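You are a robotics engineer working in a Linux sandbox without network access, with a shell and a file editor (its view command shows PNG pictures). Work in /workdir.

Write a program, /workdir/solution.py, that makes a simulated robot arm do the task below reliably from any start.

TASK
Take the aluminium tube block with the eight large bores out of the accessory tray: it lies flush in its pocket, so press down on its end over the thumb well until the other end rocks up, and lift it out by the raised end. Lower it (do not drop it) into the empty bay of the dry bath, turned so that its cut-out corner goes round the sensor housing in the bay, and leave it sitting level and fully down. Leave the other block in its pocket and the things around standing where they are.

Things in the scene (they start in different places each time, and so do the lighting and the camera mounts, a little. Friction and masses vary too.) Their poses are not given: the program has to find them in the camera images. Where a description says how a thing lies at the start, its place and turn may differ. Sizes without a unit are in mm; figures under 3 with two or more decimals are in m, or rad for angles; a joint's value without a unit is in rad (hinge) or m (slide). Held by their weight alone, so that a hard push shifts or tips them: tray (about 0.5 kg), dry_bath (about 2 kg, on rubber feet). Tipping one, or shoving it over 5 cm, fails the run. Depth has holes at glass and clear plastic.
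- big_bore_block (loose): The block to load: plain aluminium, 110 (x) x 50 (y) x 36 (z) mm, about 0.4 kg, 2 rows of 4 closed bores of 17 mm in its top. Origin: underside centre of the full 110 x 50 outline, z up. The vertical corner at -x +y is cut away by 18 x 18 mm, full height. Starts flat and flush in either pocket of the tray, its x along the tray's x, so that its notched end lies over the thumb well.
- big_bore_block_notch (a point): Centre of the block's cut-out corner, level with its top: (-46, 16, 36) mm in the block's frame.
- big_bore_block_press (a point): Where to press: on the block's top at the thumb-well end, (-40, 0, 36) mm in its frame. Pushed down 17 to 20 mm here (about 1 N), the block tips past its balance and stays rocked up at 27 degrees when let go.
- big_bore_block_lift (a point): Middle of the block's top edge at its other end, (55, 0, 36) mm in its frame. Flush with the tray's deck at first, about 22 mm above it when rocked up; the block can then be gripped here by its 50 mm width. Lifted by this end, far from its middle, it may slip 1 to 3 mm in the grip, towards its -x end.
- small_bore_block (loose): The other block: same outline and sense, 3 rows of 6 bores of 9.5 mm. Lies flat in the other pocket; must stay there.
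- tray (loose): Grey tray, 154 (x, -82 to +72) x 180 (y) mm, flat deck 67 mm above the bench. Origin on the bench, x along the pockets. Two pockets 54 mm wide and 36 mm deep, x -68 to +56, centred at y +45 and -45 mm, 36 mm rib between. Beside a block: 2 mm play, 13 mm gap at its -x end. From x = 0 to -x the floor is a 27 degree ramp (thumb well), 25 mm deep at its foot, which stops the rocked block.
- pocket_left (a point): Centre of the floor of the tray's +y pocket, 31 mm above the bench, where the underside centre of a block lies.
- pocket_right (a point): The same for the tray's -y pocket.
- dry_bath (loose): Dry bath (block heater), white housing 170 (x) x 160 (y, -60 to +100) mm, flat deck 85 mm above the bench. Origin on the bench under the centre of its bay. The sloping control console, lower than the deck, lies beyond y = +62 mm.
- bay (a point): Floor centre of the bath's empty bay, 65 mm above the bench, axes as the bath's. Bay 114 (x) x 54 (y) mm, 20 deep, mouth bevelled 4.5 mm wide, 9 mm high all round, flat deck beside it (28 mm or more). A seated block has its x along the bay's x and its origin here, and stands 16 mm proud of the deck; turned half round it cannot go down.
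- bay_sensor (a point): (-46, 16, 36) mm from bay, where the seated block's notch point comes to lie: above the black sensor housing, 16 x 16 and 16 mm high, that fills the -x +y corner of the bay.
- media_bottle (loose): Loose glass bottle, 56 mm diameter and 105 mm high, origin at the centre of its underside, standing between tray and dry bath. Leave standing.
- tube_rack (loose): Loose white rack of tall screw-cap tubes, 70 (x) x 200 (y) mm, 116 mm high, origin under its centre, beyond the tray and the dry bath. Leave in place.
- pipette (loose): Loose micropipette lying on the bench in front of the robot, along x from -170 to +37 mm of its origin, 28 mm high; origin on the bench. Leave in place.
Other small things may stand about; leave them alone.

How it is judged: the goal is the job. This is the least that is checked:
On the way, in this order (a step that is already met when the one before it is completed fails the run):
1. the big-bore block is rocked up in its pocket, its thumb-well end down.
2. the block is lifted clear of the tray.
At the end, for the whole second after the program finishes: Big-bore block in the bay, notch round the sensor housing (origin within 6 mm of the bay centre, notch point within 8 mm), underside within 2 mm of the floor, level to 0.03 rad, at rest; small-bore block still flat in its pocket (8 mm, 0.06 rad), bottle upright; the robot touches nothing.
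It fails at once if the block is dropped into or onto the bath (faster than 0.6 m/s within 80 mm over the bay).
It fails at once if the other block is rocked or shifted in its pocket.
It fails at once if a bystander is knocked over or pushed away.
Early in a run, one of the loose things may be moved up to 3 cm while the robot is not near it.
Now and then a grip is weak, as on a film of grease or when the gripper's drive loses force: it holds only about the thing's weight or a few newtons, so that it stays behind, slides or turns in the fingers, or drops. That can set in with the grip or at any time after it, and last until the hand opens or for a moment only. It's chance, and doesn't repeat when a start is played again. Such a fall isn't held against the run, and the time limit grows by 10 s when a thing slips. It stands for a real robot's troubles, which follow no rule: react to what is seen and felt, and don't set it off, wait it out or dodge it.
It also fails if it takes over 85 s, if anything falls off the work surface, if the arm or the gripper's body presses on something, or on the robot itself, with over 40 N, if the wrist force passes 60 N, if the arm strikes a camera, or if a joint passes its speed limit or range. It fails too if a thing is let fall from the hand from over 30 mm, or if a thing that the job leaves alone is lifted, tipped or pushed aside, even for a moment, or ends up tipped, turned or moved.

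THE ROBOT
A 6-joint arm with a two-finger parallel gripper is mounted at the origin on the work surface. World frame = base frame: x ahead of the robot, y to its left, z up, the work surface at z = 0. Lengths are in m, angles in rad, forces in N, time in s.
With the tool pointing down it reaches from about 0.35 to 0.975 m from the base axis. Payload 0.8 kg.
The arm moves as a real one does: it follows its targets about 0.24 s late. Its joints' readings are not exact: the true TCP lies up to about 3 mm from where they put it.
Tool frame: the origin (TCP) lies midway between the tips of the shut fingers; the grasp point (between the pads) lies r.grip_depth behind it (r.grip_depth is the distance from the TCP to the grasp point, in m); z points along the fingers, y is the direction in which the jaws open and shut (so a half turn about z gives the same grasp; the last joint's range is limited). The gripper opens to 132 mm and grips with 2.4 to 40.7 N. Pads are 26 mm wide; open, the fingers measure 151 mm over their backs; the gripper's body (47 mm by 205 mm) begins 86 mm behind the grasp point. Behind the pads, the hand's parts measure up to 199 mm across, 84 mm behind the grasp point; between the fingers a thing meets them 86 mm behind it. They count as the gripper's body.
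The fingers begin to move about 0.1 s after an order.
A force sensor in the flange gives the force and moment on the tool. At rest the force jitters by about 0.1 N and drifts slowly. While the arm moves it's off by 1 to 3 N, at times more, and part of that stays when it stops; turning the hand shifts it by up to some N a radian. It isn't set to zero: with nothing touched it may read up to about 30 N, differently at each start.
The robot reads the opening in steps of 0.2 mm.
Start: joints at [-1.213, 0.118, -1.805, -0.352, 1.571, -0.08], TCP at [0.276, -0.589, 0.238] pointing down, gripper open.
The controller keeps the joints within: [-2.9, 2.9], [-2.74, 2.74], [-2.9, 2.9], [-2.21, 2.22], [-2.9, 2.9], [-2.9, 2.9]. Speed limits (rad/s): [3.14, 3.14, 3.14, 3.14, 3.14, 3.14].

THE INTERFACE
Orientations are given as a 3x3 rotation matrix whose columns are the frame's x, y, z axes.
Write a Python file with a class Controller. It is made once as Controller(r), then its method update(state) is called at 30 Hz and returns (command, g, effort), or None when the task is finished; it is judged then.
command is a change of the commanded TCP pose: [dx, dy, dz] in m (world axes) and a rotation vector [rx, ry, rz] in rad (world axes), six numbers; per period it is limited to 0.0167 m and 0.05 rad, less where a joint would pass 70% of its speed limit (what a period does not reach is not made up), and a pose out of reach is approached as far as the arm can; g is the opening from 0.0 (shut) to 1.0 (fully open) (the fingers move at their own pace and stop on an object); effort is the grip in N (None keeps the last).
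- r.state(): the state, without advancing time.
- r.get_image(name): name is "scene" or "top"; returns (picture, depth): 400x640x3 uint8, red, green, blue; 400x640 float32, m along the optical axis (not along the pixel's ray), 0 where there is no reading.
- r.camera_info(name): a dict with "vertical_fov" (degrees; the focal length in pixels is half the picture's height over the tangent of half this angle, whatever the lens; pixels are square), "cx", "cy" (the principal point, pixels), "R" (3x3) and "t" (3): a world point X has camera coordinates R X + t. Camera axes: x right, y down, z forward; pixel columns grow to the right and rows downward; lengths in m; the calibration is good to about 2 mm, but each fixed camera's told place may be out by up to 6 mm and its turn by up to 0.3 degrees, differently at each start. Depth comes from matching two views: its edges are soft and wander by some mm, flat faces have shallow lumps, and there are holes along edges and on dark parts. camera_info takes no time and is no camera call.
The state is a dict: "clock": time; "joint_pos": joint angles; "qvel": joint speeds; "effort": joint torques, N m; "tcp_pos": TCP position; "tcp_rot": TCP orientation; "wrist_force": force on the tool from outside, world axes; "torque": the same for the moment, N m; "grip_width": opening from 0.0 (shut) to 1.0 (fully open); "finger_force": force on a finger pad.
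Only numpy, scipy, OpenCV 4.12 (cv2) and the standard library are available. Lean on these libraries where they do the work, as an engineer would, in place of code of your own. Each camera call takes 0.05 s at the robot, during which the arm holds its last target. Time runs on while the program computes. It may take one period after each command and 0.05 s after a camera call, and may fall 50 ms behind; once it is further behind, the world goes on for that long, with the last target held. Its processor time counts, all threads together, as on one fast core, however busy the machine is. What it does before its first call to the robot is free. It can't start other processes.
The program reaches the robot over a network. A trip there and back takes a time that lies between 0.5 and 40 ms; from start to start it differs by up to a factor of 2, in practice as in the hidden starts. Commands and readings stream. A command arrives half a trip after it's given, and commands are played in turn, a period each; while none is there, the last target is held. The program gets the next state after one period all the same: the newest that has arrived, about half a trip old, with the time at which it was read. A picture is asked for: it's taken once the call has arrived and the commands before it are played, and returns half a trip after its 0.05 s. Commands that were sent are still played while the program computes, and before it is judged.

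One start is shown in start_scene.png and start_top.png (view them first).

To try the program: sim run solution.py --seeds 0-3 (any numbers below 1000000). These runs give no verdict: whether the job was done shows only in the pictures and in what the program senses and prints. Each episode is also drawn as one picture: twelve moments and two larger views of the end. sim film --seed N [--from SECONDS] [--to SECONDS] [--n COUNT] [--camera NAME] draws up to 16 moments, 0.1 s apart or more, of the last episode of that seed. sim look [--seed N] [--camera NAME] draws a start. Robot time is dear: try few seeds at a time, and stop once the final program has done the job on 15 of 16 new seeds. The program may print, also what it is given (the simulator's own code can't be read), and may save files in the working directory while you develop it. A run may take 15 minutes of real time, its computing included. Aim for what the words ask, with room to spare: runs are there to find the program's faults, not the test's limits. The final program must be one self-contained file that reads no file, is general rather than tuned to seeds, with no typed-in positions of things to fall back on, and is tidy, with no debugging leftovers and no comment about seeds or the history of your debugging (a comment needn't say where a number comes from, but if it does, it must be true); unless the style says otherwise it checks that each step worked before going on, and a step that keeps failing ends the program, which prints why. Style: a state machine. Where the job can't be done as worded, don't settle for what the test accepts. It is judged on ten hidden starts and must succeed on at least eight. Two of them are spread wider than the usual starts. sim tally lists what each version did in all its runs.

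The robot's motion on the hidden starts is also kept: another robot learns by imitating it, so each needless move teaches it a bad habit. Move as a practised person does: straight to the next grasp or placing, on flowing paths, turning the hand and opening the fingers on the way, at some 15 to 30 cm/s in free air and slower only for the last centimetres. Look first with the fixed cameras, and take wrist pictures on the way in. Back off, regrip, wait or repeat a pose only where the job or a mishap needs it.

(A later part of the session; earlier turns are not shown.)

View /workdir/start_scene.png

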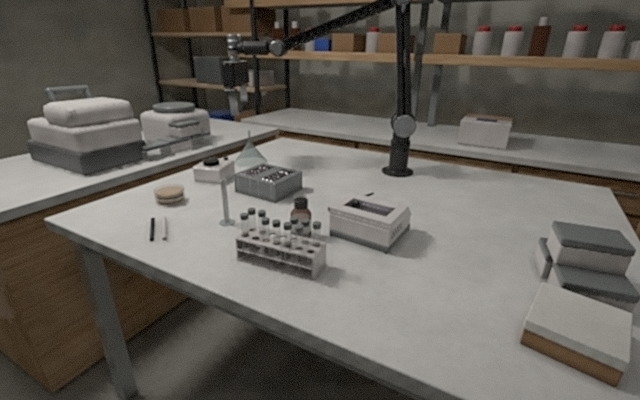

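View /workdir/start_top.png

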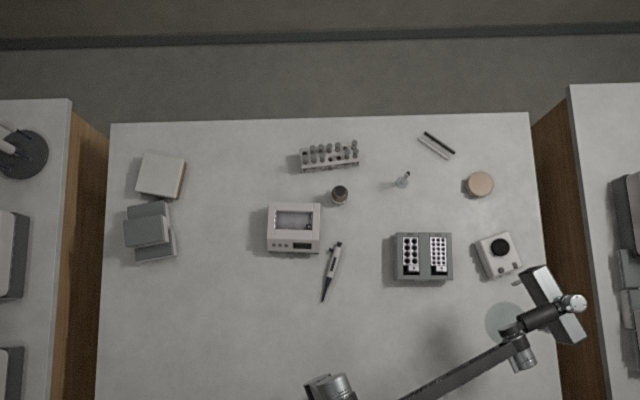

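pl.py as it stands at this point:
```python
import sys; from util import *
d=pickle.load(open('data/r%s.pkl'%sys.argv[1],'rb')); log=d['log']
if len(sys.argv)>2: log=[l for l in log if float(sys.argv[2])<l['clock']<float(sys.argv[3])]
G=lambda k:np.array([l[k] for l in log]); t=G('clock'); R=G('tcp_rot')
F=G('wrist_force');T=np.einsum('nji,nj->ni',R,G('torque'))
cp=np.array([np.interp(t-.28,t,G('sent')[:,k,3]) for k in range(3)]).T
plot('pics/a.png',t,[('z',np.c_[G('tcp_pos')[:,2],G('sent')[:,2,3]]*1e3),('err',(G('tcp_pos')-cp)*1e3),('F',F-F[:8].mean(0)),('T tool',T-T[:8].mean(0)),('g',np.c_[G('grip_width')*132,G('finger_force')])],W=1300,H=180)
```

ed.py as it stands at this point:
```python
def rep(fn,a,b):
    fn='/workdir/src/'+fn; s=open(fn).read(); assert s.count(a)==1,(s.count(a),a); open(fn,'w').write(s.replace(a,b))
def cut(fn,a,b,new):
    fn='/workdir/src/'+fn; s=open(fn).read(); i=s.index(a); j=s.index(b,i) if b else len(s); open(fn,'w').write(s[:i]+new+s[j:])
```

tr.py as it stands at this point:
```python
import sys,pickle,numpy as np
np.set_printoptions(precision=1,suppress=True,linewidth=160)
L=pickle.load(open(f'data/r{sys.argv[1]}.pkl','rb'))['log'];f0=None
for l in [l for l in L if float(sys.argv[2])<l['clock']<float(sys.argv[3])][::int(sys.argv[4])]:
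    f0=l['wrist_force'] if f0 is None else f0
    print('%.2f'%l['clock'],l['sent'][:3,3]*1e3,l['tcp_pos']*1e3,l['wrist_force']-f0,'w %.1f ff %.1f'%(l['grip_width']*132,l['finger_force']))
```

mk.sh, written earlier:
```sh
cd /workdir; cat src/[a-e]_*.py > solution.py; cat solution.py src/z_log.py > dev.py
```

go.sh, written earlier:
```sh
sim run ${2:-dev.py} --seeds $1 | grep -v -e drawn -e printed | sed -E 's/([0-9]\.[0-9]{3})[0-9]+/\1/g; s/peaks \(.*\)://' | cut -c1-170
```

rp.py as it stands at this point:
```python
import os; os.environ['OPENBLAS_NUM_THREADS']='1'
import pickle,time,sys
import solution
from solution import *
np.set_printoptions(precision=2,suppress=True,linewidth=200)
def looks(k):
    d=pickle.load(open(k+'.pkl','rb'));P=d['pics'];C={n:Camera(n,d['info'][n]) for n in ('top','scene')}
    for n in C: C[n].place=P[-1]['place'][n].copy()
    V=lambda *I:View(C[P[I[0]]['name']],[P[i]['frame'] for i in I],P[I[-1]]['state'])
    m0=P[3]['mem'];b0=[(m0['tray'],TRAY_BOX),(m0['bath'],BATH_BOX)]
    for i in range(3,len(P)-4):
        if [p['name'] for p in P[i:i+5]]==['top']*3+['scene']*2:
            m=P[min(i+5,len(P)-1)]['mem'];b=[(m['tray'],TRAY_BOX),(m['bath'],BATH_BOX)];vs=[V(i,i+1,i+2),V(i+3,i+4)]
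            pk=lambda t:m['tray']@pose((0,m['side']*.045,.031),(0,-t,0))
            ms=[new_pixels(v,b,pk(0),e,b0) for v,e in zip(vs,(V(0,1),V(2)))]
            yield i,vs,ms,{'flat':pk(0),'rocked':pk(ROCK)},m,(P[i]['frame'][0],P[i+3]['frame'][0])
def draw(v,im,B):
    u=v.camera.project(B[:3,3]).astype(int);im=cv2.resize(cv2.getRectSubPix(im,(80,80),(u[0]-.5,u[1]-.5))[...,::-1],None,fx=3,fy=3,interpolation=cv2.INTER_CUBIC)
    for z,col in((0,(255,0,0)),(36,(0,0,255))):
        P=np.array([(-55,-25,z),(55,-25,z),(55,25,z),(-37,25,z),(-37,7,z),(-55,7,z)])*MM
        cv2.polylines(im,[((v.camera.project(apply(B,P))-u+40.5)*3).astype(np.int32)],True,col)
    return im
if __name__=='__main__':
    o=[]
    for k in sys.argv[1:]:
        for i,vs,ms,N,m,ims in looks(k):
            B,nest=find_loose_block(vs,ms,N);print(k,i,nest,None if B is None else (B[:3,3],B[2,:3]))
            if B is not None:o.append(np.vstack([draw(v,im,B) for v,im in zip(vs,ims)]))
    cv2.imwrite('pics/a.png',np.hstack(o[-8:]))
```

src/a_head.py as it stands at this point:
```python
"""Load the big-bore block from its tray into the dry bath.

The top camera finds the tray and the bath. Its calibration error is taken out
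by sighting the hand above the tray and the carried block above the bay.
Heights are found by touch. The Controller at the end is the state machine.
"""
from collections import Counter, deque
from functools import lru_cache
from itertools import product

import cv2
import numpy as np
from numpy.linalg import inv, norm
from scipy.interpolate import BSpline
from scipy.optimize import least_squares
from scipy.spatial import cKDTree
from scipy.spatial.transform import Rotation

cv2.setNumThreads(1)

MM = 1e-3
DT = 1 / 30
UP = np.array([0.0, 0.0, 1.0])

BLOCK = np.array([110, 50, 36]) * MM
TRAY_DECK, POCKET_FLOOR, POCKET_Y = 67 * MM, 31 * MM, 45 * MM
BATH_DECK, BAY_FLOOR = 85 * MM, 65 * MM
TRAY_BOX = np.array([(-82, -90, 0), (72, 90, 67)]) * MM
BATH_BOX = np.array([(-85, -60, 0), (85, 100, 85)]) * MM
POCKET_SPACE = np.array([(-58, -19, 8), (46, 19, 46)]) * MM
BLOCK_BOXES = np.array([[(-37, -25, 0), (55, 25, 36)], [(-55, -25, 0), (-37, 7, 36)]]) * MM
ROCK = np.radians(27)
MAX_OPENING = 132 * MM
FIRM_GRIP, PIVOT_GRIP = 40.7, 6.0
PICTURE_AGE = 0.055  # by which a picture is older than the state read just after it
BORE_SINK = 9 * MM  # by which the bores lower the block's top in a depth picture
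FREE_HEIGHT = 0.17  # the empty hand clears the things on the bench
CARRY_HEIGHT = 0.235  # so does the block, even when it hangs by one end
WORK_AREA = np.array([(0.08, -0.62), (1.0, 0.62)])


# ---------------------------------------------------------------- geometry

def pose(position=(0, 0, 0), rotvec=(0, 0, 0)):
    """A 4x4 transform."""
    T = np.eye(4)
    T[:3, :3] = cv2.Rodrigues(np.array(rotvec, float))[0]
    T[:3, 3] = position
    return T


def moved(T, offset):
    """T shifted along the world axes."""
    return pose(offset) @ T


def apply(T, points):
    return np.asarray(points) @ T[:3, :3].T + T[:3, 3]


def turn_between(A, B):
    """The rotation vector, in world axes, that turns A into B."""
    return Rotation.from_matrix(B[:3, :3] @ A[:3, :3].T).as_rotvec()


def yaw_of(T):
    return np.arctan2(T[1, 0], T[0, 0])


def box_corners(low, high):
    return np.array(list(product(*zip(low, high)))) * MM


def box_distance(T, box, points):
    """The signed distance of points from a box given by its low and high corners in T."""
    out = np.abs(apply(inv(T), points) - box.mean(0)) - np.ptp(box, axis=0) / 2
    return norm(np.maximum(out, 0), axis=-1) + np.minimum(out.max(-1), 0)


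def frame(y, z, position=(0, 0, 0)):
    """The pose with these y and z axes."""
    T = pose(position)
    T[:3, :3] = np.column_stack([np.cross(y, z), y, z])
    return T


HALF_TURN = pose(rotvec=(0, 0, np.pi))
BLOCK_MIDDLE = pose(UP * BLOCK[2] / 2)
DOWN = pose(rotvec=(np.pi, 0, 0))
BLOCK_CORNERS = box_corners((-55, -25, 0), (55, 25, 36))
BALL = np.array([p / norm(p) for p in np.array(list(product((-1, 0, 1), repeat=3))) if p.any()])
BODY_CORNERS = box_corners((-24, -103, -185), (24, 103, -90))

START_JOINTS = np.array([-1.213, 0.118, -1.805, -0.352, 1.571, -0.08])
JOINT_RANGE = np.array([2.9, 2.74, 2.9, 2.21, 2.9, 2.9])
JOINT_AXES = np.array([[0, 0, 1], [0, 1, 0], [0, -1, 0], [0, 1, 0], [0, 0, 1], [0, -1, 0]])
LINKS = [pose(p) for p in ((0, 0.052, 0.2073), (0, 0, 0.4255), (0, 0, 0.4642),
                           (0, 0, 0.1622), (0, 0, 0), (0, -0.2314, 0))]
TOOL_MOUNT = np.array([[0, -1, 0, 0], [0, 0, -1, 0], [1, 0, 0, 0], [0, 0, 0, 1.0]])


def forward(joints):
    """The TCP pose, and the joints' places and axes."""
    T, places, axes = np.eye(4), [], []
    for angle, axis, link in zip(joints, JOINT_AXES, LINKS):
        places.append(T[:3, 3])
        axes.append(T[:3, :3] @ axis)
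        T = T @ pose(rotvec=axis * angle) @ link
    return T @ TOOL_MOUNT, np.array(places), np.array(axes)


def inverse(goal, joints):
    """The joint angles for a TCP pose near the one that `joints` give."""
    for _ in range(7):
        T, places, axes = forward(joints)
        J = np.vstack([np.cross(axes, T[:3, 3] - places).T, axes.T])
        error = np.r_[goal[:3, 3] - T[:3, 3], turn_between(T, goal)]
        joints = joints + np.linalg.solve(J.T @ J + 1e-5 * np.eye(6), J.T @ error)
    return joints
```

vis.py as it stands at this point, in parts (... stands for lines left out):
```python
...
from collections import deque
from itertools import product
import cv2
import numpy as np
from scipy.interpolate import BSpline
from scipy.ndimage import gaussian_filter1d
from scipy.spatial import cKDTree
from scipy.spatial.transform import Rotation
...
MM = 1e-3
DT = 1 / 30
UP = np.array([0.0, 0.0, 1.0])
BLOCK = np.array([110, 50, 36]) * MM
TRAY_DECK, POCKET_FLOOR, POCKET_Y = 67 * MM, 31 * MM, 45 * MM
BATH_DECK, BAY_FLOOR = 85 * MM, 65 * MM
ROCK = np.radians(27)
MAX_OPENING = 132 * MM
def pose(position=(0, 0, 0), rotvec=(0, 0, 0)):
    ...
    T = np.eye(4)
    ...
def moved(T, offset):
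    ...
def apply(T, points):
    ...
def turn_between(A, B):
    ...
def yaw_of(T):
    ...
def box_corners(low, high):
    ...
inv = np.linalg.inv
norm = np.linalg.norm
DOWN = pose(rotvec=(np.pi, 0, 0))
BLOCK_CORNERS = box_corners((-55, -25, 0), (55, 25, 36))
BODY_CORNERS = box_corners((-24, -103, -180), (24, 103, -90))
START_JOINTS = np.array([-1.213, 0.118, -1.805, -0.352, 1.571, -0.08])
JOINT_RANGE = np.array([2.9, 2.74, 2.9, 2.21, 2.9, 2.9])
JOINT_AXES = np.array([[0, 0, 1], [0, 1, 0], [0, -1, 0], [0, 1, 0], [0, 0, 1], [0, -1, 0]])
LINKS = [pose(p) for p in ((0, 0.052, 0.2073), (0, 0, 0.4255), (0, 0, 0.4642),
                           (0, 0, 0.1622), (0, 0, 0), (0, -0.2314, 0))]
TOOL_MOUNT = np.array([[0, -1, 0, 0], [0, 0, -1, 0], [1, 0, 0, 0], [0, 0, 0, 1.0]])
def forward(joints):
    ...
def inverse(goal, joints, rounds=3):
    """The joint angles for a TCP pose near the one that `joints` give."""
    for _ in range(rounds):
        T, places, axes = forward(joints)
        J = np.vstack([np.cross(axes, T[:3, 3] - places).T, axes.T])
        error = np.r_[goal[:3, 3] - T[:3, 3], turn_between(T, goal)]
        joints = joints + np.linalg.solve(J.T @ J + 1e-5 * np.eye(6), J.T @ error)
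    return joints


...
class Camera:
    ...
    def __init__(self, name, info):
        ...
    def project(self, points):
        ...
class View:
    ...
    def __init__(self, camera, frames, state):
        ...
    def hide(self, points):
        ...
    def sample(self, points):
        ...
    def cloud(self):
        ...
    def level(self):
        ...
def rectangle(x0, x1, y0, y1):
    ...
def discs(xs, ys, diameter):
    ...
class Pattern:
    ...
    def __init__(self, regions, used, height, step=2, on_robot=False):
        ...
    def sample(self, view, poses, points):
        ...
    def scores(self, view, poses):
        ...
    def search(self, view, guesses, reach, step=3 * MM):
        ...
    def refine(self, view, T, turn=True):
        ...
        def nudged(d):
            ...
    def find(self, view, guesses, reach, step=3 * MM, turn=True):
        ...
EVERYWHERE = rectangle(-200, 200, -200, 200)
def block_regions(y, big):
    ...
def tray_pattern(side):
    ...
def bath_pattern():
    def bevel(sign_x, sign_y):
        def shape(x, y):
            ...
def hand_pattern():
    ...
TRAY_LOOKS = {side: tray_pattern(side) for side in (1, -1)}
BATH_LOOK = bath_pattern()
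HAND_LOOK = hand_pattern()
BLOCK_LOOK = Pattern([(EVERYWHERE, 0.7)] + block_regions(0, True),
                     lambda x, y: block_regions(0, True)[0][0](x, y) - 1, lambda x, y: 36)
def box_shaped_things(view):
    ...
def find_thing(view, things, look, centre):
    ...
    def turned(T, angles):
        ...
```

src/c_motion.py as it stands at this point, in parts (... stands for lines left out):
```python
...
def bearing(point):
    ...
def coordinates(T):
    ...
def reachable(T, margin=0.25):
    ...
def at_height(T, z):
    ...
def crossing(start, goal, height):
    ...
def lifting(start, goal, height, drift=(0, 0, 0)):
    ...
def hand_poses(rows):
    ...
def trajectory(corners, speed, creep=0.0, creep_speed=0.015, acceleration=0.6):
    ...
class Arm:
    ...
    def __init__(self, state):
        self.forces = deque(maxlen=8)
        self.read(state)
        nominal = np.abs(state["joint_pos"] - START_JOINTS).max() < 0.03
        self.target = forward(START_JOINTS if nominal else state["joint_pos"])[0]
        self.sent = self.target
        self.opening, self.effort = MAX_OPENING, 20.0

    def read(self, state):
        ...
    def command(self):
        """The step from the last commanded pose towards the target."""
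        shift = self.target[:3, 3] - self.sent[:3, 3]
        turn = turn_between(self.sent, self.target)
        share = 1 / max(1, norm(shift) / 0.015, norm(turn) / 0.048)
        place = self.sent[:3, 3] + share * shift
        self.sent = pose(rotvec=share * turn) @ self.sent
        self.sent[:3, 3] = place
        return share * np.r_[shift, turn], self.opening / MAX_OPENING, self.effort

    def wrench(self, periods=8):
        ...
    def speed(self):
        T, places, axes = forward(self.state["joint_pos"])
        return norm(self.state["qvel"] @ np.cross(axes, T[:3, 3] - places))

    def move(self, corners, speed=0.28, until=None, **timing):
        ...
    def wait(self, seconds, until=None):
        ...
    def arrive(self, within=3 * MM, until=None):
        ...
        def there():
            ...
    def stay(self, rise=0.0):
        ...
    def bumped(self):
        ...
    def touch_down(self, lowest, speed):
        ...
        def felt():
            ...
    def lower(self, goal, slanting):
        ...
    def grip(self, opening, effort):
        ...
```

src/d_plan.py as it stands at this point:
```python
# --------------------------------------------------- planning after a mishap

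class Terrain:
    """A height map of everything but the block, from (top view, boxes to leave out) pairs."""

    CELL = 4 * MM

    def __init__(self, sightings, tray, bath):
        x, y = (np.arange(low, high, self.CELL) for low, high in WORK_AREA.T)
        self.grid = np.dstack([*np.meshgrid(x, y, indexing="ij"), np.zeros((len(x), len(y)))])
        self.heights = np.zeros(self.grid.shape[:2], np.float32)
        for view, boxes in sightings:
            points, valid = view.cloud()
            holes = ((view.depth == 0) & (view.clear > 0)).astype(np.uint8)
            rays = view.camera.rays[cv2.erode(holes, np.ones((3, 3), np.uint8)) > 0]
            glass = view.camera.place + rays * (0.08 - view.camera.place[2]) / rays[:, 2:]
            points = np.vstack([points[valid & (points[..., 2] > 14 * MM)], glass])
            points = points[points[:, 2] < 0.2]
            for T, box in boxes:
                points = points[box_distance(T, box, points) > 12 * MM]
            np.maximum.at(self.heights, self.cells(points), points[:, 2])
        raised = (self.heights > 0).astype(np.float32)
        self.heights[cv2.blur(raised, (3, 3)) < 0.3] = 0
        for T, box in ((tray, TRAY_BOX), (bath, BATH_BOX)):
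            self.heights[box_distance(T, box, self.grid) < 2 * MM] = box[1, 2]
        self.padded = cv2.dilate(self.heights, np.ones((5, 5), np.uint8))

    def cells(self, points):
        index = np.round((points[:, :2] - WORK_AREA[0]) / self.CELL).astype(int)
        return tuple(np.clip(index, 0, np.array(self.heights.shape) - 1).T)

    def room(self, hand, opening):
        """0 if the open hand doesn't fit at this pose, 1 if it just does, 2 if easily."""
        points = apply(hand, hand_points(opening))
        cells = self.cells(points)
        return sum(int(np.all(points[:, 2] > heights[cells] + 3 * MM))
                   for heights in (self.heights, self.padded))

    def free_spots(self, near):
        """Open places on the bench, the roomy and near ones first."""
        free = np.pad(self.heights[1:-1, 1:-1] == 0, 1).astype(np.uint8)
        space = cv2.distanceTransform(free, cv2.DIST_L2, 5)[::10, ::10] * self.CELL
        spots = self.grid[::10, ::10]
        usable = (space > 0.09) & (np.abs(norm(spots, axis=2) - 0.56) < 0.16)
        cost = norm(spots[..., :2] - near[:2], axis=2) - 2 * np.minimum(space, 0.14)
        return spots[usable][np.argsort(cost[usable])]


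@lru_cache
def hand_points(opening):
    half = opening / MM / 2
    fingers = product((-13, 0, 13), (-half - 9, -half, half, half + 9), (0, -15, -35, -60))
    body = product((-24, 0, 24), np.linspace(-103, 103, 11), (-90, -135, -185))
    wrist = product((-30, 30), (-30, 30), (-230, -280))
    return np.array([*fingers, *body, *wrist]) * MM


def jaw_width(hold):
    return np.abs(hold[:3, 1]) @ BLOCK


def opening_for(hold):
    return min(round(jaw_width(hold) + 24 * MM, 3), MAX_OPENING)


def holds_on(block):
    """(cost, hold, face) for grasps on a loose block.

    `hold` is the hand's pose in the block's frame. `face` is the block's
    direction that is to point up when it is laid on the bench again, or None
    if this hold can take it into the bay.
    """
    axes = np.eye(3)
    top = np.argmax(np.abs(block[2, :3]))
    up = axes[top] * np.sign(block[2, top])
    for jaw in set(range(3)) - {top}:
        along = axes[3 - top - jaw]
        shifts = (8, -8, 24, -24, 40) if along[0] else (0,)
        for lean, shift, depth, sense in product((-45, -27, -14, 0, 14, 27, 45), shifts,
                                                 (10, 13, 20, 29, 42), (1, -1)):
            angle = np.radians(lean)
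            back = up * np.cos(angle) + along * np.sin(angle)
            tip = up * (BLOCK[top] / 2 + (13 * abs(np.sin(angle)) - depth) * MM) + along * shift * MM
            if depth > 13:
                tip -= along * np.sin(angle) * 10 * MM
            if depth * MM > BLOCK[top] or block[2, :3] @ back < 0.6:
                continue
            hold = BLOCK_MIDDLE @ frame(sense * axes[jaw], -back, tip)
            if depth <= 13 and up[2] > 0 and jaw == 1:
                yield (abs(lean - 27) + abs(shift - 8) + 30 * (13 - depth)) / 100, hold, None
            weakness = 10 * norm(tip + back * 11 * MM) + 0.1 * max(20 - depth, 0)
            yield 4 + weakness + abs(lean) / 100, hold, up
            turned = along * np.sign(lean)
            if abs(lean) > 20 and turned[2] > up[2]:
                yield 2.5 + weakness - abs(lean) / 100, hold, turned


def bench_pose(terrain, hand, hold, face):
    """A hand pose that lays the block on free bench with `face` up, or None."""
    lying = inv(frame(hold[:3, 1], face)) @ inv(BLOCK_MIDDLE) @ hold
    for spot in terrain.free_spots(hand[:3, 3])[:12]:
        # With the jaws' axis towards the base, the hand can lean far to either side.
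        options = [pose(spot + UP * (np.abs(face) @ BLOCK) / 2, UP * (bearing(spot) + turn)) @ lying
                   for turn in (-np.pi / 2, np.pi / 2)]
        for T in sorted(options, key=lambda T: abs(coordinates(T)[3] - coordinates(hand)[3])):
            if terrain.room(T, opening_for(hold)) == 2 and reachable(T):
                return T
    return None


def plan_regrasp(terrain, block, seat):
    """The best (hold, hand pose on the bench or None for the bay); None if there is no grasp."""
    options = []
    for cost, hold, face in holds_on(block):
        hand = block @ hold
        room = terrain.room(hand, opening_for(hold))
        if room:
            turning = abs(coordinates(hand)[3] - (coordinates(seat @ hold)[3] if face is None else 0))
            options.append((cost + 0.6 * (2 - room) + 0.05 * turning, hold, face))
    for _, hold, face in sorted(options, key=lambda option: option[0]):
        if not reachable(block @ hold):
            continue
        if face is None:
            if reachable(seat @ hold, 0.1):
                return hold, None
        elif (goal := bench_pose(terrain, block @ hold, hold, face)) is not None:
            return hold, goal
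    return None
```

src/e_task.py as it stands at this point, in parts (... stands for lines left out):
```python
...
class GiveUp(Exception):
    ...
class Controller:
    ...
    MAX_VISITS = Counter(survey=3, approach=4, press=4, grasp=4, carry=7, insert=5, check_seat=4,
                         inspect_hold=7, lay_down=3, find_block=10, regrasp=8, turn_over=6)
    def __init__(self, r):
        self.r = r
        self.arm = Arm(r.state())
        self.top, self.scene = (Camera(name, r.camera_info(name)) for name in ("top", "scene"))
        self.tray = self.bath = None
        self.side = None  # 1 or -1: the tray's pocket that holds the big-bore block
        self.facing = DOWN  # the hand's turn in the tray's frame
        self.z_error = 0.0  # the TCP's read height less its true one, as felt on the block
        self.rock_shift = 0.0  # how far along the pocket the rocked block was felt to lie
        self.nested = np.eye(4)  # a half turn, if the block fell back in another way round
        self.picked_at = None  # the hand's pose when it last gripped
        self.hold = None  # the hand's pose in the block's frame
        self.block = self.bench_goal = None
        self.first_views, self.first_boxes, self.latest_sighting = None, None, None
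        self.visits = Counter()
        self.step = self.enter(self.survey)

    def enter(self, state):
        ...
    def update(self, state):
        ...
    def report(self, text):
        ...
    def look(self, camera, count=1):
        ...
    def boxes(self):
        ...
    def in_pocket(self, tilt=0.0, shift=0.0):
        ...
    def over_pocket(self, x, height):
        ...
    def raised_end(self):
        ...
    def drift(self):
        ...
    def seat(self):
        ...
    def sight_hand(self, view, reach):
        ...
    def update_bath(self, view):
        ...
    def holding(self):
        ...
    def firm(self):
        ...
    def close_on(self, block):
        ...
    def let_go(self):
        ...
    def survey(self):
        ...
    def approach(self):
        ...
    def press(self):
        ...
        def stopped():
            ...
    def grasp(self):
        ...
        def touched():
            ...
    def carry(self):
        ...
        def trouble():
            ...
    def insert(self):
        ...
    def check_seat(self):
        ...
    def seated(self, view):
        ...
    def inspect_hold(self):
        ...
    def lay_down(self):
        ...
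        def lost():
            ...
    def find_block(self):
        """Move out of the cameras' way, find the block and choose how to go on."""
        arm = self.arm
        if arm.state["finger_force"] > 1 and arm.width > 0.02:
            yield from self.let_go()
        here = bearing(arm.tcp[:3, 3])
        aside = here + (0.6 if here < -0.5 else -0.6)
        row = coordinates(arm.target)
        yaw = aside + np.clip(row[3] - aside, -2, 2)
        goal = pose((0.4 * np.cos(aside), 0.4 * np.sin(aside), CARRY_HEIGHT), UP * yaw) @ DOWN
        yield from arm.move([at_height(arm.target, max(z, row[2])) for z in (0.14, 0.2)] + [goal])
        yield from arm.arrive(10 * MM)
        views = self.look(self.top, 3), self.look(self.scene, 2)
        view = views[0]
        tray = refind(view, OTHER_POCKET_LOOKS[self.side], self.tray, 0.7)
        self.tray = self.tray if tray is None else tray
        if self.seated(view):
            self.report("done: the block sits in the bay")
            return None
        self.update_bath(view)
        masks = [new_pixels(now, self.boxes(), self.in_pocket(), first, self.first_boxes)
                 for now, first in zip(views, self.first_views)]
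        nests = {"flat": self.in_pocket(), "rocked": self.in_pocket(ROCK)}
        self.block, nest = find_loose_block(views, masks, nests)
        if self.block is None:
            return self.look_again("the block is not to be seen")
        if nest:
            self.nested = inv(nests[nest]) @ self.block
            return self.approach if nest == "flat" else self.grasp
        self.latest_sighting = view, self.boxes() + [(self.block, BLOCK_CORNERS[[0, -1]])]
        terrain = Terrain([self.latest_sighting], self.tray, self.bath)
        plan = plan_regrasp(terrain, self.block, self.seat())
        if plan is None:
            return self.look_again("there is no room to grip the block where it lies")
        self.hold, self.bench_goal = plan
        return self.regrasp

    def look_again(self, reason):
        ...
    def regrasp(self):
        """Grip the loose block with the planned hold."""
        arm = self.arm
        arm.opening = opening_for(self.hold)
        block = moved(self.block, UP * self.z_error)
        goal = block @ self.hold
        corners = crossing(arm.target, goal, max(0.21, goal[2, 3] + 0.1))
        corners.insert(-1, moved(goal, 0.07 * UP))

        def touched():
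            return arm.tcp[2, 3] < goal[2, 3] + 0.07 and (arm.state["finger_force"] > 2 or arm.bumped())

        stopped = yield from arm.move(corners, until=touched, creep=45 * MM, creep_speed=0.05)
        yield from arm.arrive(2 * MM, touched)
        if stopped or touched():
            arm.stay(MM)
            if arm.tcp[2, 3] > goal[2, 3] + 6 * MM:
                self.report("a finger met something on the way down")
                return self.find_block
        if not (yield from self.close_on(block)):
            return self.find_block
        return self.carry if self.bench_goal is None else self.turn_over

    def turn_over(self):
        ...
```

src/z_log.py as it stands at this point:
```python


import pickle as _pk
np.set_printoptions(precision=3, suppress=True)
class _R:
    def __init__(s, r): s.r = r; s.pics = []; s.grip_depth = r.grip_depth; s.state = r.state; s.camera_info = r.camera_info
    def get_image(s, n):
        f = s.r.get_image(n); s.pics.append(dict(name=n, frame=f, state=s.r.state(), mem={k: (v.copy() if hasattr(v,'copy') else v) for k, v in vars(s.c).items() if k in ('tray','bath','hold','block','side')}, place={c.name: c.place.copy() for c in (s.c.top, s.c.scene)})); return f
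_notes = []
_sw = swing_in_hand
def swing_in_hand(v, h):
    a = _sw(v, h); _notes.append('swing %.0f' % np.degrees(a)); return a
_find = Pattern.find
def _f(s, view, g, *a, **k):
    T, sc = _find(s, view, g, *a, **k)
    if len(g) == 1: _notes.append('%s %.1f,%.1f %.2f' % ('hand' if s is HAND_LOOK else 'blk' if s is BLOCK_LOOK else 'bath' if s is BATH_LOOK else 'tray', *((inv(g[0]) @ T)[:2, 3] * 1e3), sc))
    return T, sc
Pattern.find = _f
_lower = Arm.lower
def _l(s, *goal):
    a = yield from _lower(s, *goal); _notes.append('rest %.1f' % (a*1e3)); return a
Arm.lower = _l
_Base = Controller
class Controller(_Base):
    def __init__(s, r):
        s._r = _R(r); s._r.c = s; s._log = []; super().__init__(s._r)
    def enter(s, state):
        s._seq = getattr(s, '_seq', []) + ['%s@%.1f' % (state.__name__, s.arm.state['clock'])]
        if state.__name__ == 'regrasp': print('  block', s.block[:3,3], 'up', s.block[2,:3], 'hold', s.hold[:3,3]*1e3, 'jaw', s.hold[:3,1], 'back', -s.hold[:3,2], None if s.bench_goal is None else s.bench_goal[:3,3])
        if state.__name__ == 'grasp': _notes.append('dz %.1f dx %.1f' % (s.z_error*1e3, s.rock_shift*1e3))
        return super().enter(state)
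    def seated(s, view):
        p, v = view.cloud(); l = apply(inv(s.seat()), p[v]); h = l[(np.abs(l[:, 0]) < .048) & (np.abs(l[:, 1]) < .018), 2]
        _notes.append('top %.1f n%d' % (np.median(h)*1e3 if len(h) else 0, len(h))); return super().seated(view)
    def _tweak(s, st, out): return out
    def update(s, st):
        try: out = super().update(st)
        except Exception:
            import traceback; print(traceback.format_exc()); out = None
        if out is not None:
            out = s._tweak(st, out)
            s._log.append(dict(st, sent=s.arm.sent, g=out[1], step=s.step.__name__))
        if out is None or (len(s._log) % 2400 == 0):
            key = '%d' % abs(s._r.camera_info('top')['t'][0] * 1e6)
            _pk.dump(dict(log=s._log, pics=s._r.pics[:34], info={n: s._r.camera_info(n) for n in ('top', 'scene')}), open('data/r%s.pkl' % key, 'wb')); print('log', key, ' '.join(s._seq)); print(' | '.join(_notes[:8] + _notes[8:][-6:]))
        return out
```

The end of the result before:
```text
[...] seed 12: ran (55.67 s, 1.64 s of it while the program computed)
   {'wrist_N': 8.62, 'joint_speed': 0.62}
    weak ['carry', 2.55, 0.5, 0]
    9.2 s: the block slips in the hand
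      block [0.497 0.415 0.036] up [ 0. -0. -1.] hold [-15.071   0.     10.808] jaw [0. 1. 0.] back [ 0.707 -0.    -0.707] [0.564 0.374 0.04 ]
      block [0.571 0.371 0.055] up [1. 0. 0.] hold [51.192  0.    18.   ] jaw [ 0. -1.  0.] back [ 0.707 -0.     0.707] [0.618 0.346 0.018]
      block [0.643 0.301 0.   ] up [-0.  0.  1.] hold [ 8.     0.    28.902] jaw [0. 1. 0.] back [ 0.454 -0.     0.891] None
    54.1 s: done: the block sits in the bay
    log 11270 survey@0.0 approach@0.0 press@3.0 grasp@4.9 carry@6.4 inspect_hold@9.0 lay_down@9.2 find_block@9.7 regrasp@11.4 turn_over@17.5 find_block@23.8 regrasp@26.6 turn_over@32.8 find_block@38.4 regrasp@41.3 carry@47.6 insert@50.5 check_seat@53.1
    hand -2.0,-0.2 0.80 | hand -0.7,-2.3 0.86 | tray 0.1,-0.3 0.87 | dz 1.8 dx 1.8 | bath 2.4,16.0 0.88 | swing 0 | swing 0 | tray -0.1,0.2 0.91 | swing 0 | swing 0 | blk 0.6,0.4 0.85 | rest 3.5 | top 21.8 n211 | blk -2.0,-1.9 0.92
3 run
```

```bash
cd /workdir; python3 pl.py 39050 6 60; python3 - <<'E'
import pickle,numpy as np
np.set_printoptions(precision=2,suppress=True)
L=pickle.load(open('data/r39050.pkl','rb'))['log']
for l in L:
    if abs(l['qvel']).max()>2.0: print(l['clock'],l['step'],l['qvel'],l['joint_pos'])
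q=np.array([l['joint_pos'] for l in L]);print(q.min(0),q.max(0))
E
cp data/r39050.pkl keep/s39050.pkl; cp data/r28422.pkl keep/s28422.pkl; cp data/r11270.pkl keep/s11270.pkl; cp pics/a.png pics/b.png; sed -i 's/o\[-8:\]/o[:12]/' rp.py; sed -i 's/for i,vs,ms,N,m,ims in looks(k):/for i,vs,ms,N,m,ims in list(looks(k))[:3]:/' rp.py; python3 rp.py keep/s39050 keep/s28422 keep/s11270 >/dev/null
```

View /workdir/pics/b.png

View /workdir/pics/a.png

```text
34.7417 turn_over [ 1.13  0.3   0.08  1.09 -1.18  2.04] [ 0.75 -0.38 -2.51 -0.64  0.91  1.4 ]
34.8083 turn_over [ 0.9   0.43  0.23  1.35 -0.69  2.18] [ 0.82 -0.35 -2.5  -0.56  0.86  1.53]
34.8417 turn_over [ 0.89  0.44  0.3   1.45 -0.9   2.08] [ 0.85 -0.34 -2.49 -0.51  0.83  1.61]
34.875 turn_over [ 0.78  0.51  0.42  1.49 -0.87  2.06] [ 0.87 -0.32 -2.48 -0.46  0.8   1.67]
34.9083 turn_over [ 0.74  0.58  0.52  1.52 -0.91  2.24] [ 0.9  -0.31 -2.46 -0.41  0.78  1.75]
34.9417 turn_over [ 0.7   0.64  0.56  1.45 -0.82  2.02] [ 0.92 -0.28 -2.44 -0.36  0.75  1.82]
[-1.21 -0.6  -2.55 -1.38  0.6  -2.2 ] [ 1.05  0.36 -1.82  0.05  1.66  2.2 ]
```

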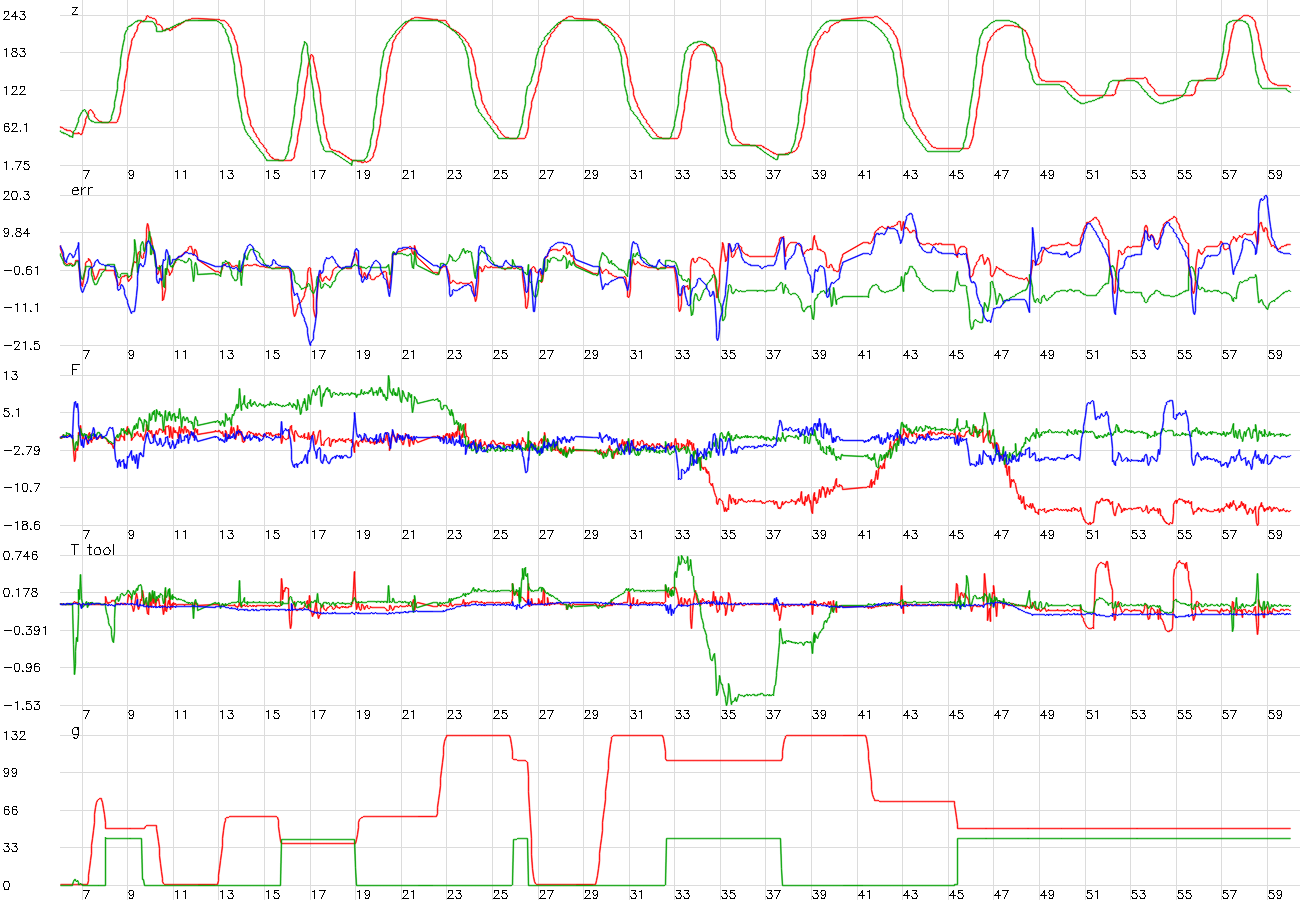

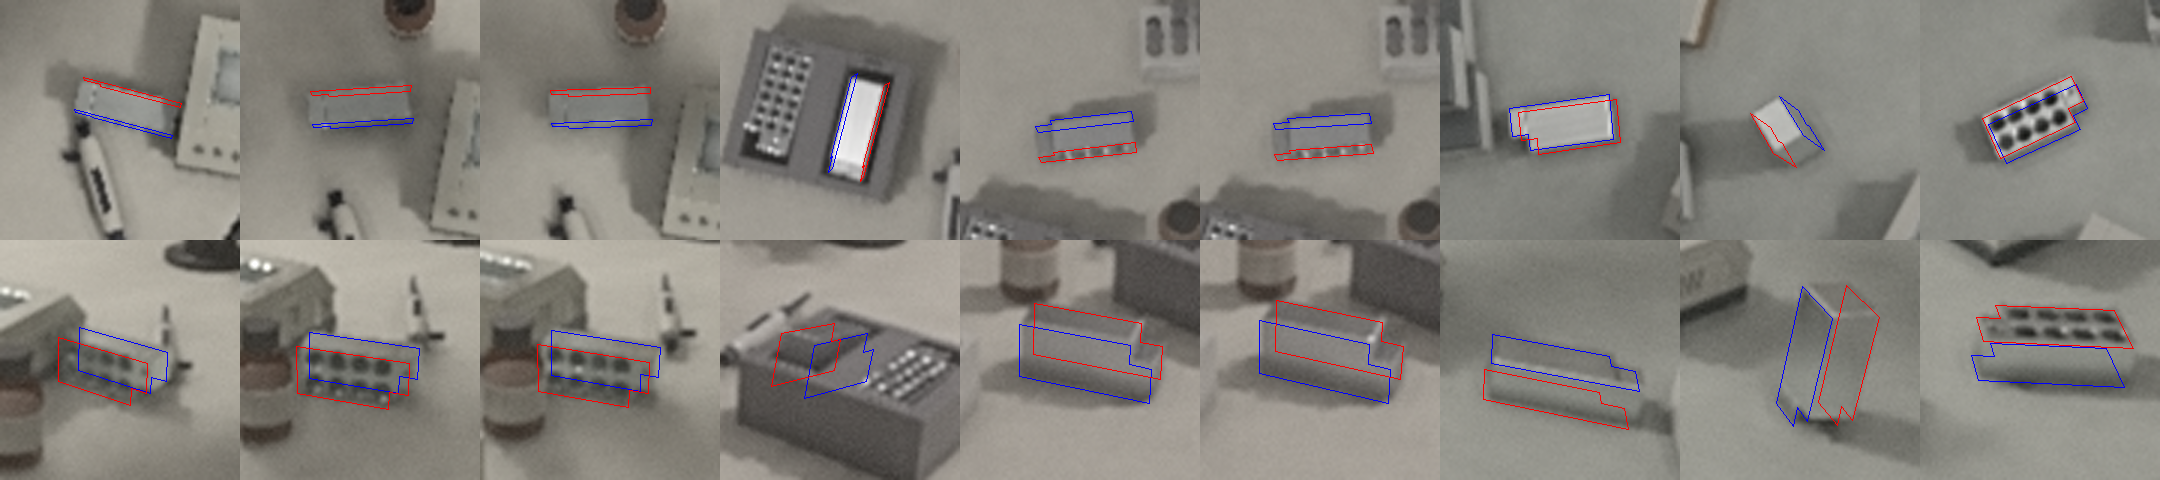

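```bash
cd /workdir; python3 - <<'E'
from ed import *
f='a_head.py'
rep(f,"def inverse(",'''def jacobian(joints):
    T, places, axes = forward(joints)
    return np.vstack([np.cross(axes, T[:3, 3] - places).T, axes.T])


def inverse(''')
rep(f,"def inverse(goal, joints)","def inverse(goal, joints, rounds=7)");rep(f,"range(7)","range(rounds)")
rep(f,"""        T, places, axes = forward(joints)
        J = np.vstack([np.cross(axes, T[:3, 3] - places).T, axes.T])
""","""        T, J = forward(joints)[0], jacobian(joints)
""")
f='c_motion.py'
cut(f,"        self.target = forward(START","        self.opening, self.effort = MAX",'''        self.sent_joints = START_JOINTS if nominal else state["joint_pos"]
        self.target = self.sent = forward(self.sent_joints)[0]
''')
rep(f,"        nominal = np.abs","        # The arm starts a little off its commanded pose, the stated one.\n        nominal = np.abs")
rep(f,'"""The step from the last commanded pose towards the target."""','"""The step towards the target, small enough for the controller to take all of it."""')
rep(f,"        share = 1 / max(1, norm(shift) / 0.015, norm(turn) / 0.048)\n","""        joint_steps = np.linalg.solve(jacobian(self.sent_joints), np.r_[shift, turn])
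        share = 1 / max(1, norm(shift) / 0.015, norm(turn) / 0.048,
                        np.abs(joint_steps).max() / (1.9 * DT))
""")
rep(f,"        self.sent[:3, 3] = place\n","        self.sent[:3, 3] = place\n        self.sent_joints = inverse(self.sent, self.sent_joints, rounds=1)\n")
rep(f,"""        T, places, axes = forward(self.state["joint_pos"])
        return norm(self.state["qvel"] @ np.cross(axes, T[:3, 3] - places))
""","""        return norm(jacobian(self.state["joint_pos"])[:3] @ self.state["qvel"])
""")
f='d_plan.py'
rep(f,"tip -= along * np.sin(angle) * 10 * MM","tip -= along * np.sin(angle) * 4 * MM")
rep(f,"(10, 13, 20, 29, 42)","(10, 13, 20, 29, 38)")
rep(f,"            if depth * MM > BLOCK[top] or block[2, :3] @ back < 0.6:\n","            in_notch = jaw == 0 and up[1] > 0 and depth < 35\n            if in_notch or depth * MM > BLOCK[top] or block[2, :3] @ back < 0.6:\n")
cut(f,"def plan_regrasp","    for _, hold, face in sorted",'''def plan_regrasp(terrain, block, seat, present, failed):
    """The best (hold, hand pose on the bench or None for the bay); None if there is no grasp.

    `present` is the hand's pose now and `failed` are holds that missed the block.
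    """
    options = []
    for cost, hold, face in holds_on(block):
        hand = block @ hold
        room = terrain.room(hand, opening_for(hold))
        if room:
            route = [present, hand] + [seat @ hold] * (face is None)
            cost += 0.05 * np.abs(np.diff([coordinates(T)[3] for T in route])).sum()
            cost += 0.8 * sum(abs(hold[:3, 1] @ other[:3, 1]) > 0.9
                              and norm((hold - other)[:3, 3]) < 12 * MM for other in failed)
            options.append((cost + 0.6 * (2 - room), hold, face))
''')
f='e_task.py'
rep(f,"self.block, self.seat())","self.block, self.seat(), arm.target, self.failed_holds)")
rep(f,"        self.block = self.bench_goal = None\n","        self.block = self.bench_goal = None\n        self.failed_holds = []\n")
rep(f,'''on the way down")
''','''on the way down")
                self.failed_holds.append(self.hold)
''')
rep(f,"""        if not (yield from self.close_on(block)):
""","""        if not (yield from self.close_on(block)):
            self.failed_holds.append(self.hold)
""")
rep(f,"(0.6 if here < -0.5 else -0.6)","(0.55 if here < -0.55 else -0.55)")
E
sh mk.sh; cat > t15.py <<'E'
from rp import *
for k in ('keep/s39050','keep/s28422','keep/s11270'):
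    for i,vs,ms,N,m,_ in list(looks(k))[:3]:
        B,nest=find_loose_block(vs,ms,N);t=time.time()
        T=Terrain([(vs[0],[(m['tray'],TRAY_BOX),(m['bath'],BATH_BOX),(B,BLOCK_CORNERS[[0,-1]])])],m['tray'],m['bath'])
        h,g=plan_regrasp(T,B,m['bath']@pose(UP*.065),vs[0].tcp,[]);print(k,B[2,:3],h[:3,3]*1e3,h[:3,1],-h[:3,2],None if g is None else (g[:3,3],(g@inv(h))[2,:3]),'%.2f'%(time.time()-t))
E
python3 t15.py; sh go.sh 8,10 weak.py
```

```text
keep/s39050 [ 0. -1.  0.] [ 8. 13. 18.] [0. 0. 1.] [-0. -1. -0.] (array([0.52, 0.05, 0.01]), array([ 0., -1.,  0.])) 0.19
keep/s39050 [-0. -1.  0.] [ 0.    7.1  16.18] [1. 0. 0.] [-0.   -0.89  0.45] (array([0.52, 0.05, 0.02]), array([ 0., -0.,  1.])) 0.23
keep/s39050 [-0. -1.  0.] [ 0.    7.1  16.18] [1. 0. 0.] [-0.   -0.89  0.45] (array([0.52, 0.05, 0.02]), array([ 0., -0.,  1.])) 0.24
keep/s28422 [ 0.22  0.98 -0.01] [24.   15.14 18.  ] [0. 0. 1.] [ 0.24  0.97 -0.  ] (array([0.68, 0.08, 0.04]), array([-0.,  1.,  0.])) 0.10
keep/s28422 [-0.  1.  0.] [ 0.   -7.1  16.18] [1. 0. 0.] [-0.    0.89  0.45] (array([0.35, 0.38, 0.02]), array([ 0., -0.,  1.])) 0.12
keep/s28422 [-0.  1.  0.] [ 0.   -7.1  16.18] [1. 0. 0.] [-0.    0.89  0.45] (array([0.35, 0.38, 0.02]), array([ 0., -0.,  1.])) 0.12
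keep/s11270 [ 0. -0. -1.] [-10.83   0.    10.81] [ 0. -1.  0.] [ 0.71 -0.   -0.71] (array([0.56, 0.37, 0.04]), array([1., 0., 0.])) 0.26
keep/s11270 [1. 0. 0.] [26.19  0.   15.17] [0. 1. 0.] [ 0.71 -0.    0.71] (array([0.65, 0.28, 0.02]), array([0., 0., 1.])) 0.12
keep/s11270 [-0.  0.  1.] [ 8.   0.  28.9] [ 0. -1.  0.] [ 0.45 -0.    0.89] None 0.25
seed 8: ran (47.19 s, 1.82 s of it while the program computed)
   {'wrist_N': 8.02, 'joint_speed': 0.68}
    weak ['carry', 1.45, 0.5, 0]
    9.9 s: the block slips in the hand
      block [0.485 0.05  0.036] up [-0. -0. -1.] hold [ 0.    -1.816 23.098] jaw [-1.  0.  0.] back [-0.     0.454 -0.891] [0.358 0.185 0.023]
      block [0.371 0.166 0.025] up [ 0.  1. -0.] hold [ 0.    -7.098 16.184] jaw [-1.  0.  0.] back [-0.     0.891  0.454] [0.324 0.254 0.016]
      block [0.324 0.259 0.   ] up [-0. -0.  1.] hold [ 8.     0.    28.902] jaw [ 0. -1.  0.] back [ 0.454 -0.     0.891] None
    45.6 s: done: the block sits in the bay
    log 39050 survey@0.0 approach@0.0 press@4.8 grasp@6.8 carry@8.3 inspect_hold@9.8 lay_down@9.9 find_block@10.5 regrasp@12.2 turn_over@16.4 find_block@20.8 regrasp@23.0 turn_over@26.9 find_block@32.6 regrasp@34.7 carry@39.1 insert@42.3 check_seat@44.6
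    hand 5.0,4.1 0.80 | hand 0.4,-2.0 0.80 | tray -0.1,0.3 0.93 | dz 1.9 dx 3.4 | bath 5.4,-14.8 0.90 | swing 0 | tray 0.3,1.8 0.87 | top -0.6 n269 | swing 0 | swing 0 | blk 0.7,1.1 0.94 | rest 0.1 | top 22.2 n336 | blk -0.8,-0.9 0.92
seed 10: ran (54.22 s, 2.19 s of it while the program computed)
   {'wrist_N': 7.18, 'joint_speed': 0.51}
    weak ['carry', 0.75, 0.5, 0]
    8.1 s: the block slips in the hand
      block [0.5   0.145 0.055] up [ 0.218  0.972 -0.093] hold [40.    15.145 18.   ] jaw [0. 0. 1.] back [ 0.242  0.97  -0.   ] [0.686 0.06  0.04 ]
      block [0.698 0.103 0.025] up [-0.  1.  0.] hold [ 0.    -7.098 16.184] jaw [1. 0. 0.] back [-0.     0.891  0.454] [0.355 0.385 0.016]
      block [0.692 0.113 0.025] up [-0.  1.  0.] hold [ 0.    -7.098 16.184] jaw [1. 0. 0.] back [-0.     0.891  0.454] [0.355 0.385 0.016]
      block [0.36  0.383 0.   ] up [-0. -0.  1.] hold [ 8.     0.    28.902] jaw [0. 1. 0.] back [ 0.454 -0.     0.891] None
    52.7 s: done: the block sits in the bay
    log 28422 survey@0.0 approach@0.0 press@4.0 grasp@5.7 carry@7.2 inspect_hold@8.0 lay_down@8.1 find_block@8.7 regrasp@10.3 turn_over@14.3 find_block@18.2 regrasp@20.9 turn_over@25.6 find_block@26.1 regrasp@28.6 turn_over@33.3 find_block@37.9 regrasp@40.2 carry@44.8 insert@49.3 check_seat@51.7
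    hand -4.1,-3.2 0.88 | hand -2.1,1.7 0.73 | tray 0.2,-0.1 0.77 | dz 1.4 dx -0.5 | bath -21.0,1.8 0.90 | tray -5.8,-1.0 0.85 | top 0.3 n328 | blk 1.9,-0.2 -0.38 | swing 0 | swing 0 | blk 1.8,-0.8 0.88 | rest 0.7 | top 23.6 n234 | blk -1.9,-0.6 0.88
2 run
```

```bash
cd /workdir; python3 tr.py 28422 25.5 26.15 2; python3 - <<'E'
from ed import *
rep('z_log.py',"    def seated(s, view):\n","    def seated(s, view):\n        OTHER_POCKET_LOOKS[s.side].find(view, [s.tray], .012)\n")
rep('z_log.py',"[-6:]","[-7:]")
E
sh mk.sh; sh go.sh 20-27; sim tally | tail -2
```

```text
25.52 [682.4 100.9  19.3] [682.5 100.2  19.8] [0. 0. 0.] w 109.5 ff 40.7
25.59 [682.8 101.   19.6] [682.5 100.2  19.8] [-0.2 -0.   0.2] w 109.5 ff 40.7
25.66 [684.8 101.3  21.8] [682.5 100.2  19.8] [-0.2 -0.6 -0.3] w 109.5 ff 40.7
25.73 [686.8 101.6  27. ] [682.5 100.4  19.7] [ 0.   0.1 -0.3] w 109.5 ff 32.3
25.79 [688.3 101.8  35.2] [682.6 100.4  19.7] [-0.9 -0.3 -0.1] w 109.5 ff 31.9
25.86 [689.1 101.9  46.1] [683.1 100.5  19.7] [-0.8 -0.1  0.2] w 109.5 ff 31.9
25.93 [689.3 102.   59.8] [683.5 100.6  19.6] [ 0.6 -0.2 -2. ] w 109.5 ff 31.9
25.99 [689.3 102.   76.1] [682.5 100.4  21. ] [ 0.9  0.2 -4.3] w 109.5 ff 31.9
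26.06 [689.3 102.   94.6] [683.1 100.4  28.2] [-0.2  0.8 -3.1] w 109.4 ff 31.9
26.12 [689.3 102.  104.5] [686.3  97.8  41.9] [ 0.4 -1.8 -0.7] w 99.1 ff 0.0
seed 20: ran (36.56 s, 0.95 s of it while the program computed)
   {'wrist_N': 9.32, 'joint_speed': 0.28}
    12.8 s: the block stopped 7 mm above the bay's floor
    16.7 s: the block stopped 7 mm above the bay's floor
      block [0.396 0.318 0.   ] up [-0.  0.  1.] hold [ 8.     0.    28.902] jaw [ 0. -1.  0.] back [ 0.454 -0.     0.891] None
    35.0 s: done: the block sits in the bay
    log 25979 survey@0.0 approach@0.0 press@2.8 grasp@4.9 carry@6.3 insert@10.0 insert@13.9 lay_down@17.9 find_block@22.9 regrasp@25.3 carry@29.2 insert@31.7 check_seat@34.0
    hand 5.2,1.4 0.74 | hand -1.7,-1.9 0.43 | tray -3.1,1.0 0.67 | dz 1.4 dx -5.0 | bath -19.0,13.8 0.90 | swing 0 | swing 0 | blk 7.2,7.2 0.92 | swing 0 | swing 0 | blk 1.1,4.4 0.94 | rest 0.6 | tray -0.0,0.0 0.89 | top 22.8 n329 | blk -0.8,-0.8 0.95
seed 21: ran (16.17 s, 0.32 s of it while the program computed)
   {'wrist_N': 6.34, 'joint_speed': 0.52}
    14.7 s: done: the block sits in the bay
    log 3161 survey@0.0 approach@0.0 press@4.5 grasp@6.3 carry@7.8 insert@11.1 check_seat@13.6
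    hand -3.6,-8.4 0.86 | hand -1.2,-1.3 0.85 | tray 0.3,0.3 0.89 | dz 2.0 dx 0.8 | bath -15.1,-25.6 0.94 | swing 0 | swing 0 | blk -2.6,-0.4 0.86 | rest -0.6 | tray -0.8,0.2 0.95 | top 23.6 n340 | blk 0.1,-2.0 0.83
seed 22: ran (14.84 s, 0.33 s of it while the program computed)
   {'wrist_N': 7.3, 'joint_speed': 0.3}
    13.3 s: done: the block sits in the bay
    log 13557 survey@0.0 approach@0.0 press@3.2 grasp@5.1 carry@6.6 insert@9.8 check_seat@12.3
    hand -0.7,1.6 0.85 | hand -1.4,-0.4 0.67 | tray 0.6,0.3 0.90 | dz 1.3 dx 0.2 | bath -16.5,-12.0 0.86 | swing 0 | swing 0 | blk -2.4,-0.4 0.90 | rest 0.1 | tray 0.6,-0.3 0.93 | top 22.5 n349 | blk -0.5,-2.6 0.93
seed 23: ran (15.71 s, 0.23 s of it while the program computed)
   {'wrist_N': 8.92, 'joint_speed': 0.46}
    14.2 s: done: the block sits in the bay
    log 16496 survey@0.0 approach@0.0 press@4.2 grasp@6.0 carry@7.4 insert@10.8 check_seat@13.2
    hand -0.4,-1.0 0.84 | hand -1.2,2.3 0.84 | tray -0.1,0.1 0.95 | dz 1.7 dx -0.3 | bath -16.6,-17.1 0.80 | swing 0 | swing 0 | blk -0.4,0.9 0.95 | rest -0.3 | tray -0.1,0.2 0.94 | top 24.2 n331 | blk -0.3,-2.6 0.97
seed 24: ran (14.91 s, 0.32 s of it while the program computed)
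   {'wrist_N': 11.02, 'joint_speed': 0.22}
    13.4 s: done: the block sits in the bay
    log 6912 survey@0.0 approach@0.0 press@2.8 grasp@4.6 carry@6.2 insert@9.8 check_seat@12.3
    hand -9.1,-1.9 0.85 | hand -1.9,-4.6 0.68 | tray -0.5,0.4 0.82 | dz 1.3 dx 2.2 | bath -29.4,-5.0 0.84 | swing 0 | swing 0 | blk -4.0,0.0 0.79 | rest 2.6 | tray 0.3,-0.6 0.88 | top 22.5 n328 | blk 0.6,-0.4 0.72
seed 25: ran (16.27 s, 0.55 s of it while the program computed)
   {'wrist_N': 6.04, 'joint_speed': 0.52}
    14.7 s: done: the block sits in the bay
    log 6915 survey@0.0 approach@0.0 press@4.2 grasp@6.1 carry@7.6 insert@11.5 check_seat@13.8
    hand -1.7,-1.1 0.82 | hand -5.9,5.1 0.73 | tray 0.1,-0.0 0.94 | dz 1.4 dx 0.6 | bath -17.4,-10.5 0.87 | swing 0 | swing 0 | blk 0.3,-2.0 0.93 | rest 3.5 | tray 0.5,0.2 0.96 | top 23.7 n335 | blk -3.7,-1.0 0.91
seed 26: ran (21.92 s, 0.96 s of it while the program computed)
   {'wrist_N': 7.83, 'joint_speed': 0.49}
    7.9 s: the grip is weak: putting the block back
    20.4 s: done: the block sits in the bay
    log 6417 survey@0.0 approach@0.0 press@4.2 grasp@6.3 carry@7.8 inspect_hold@7.9 find_block@9.0 grasp@11.3 carry@14.4 insert@17.1 check_seat@19.4
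    hand -5.9,5.6 0.85 | hand -0.7,0.8 0.81 | tray 0.2,-0.0 0.71 | dz 1.1 dx 1.3 | bath 18.2,-13.1 0.91 | tray 0.3,-0.2 0.82 | tray 0.3,-0.2 0.82 | top 0.0 n303 | swing 0 | swing 0 | blk -1.2,2.1 0.94 | rest 0.5 | tray -1.6,-0.1 0.84 | top 23.1 n321 | blk 0.3,-0.8 0.87
seed 27: ran (15.47 s, 0.3 s of it while the program computed)
   {'wrist_N': 7.64, 'joint_speed': 0.34}
    13.9 s: done: the block sits in the bay
    log 9521 survey@0.0 approach@0.0 press@3.4 grasp@5.2 carry@6.8 insert@10.2 check_seat@12.8
    hand 7.2,-3.4 0.80 | hand -4.3,-3.3 0.77 | tray -0.2,-0.3 0.94 | dz 1.6 dx 0.7 | bath -19.5,-20.0 0.86 | swing 0 | swing 0 | blk -5.7,0.9 0.96 | rest 3.4 | tray 0.4,-0.3 0.92 | top 24.6 n342 | blk 1.0,1.2 0.93
8 run
version 12, dev.py: 8 runs, on seeds 20-27; peak wrist force 11 N, highest fall 0 mm, largest shift of a thing to be left alone 6 mm
The program as it stands hasn't run.
```

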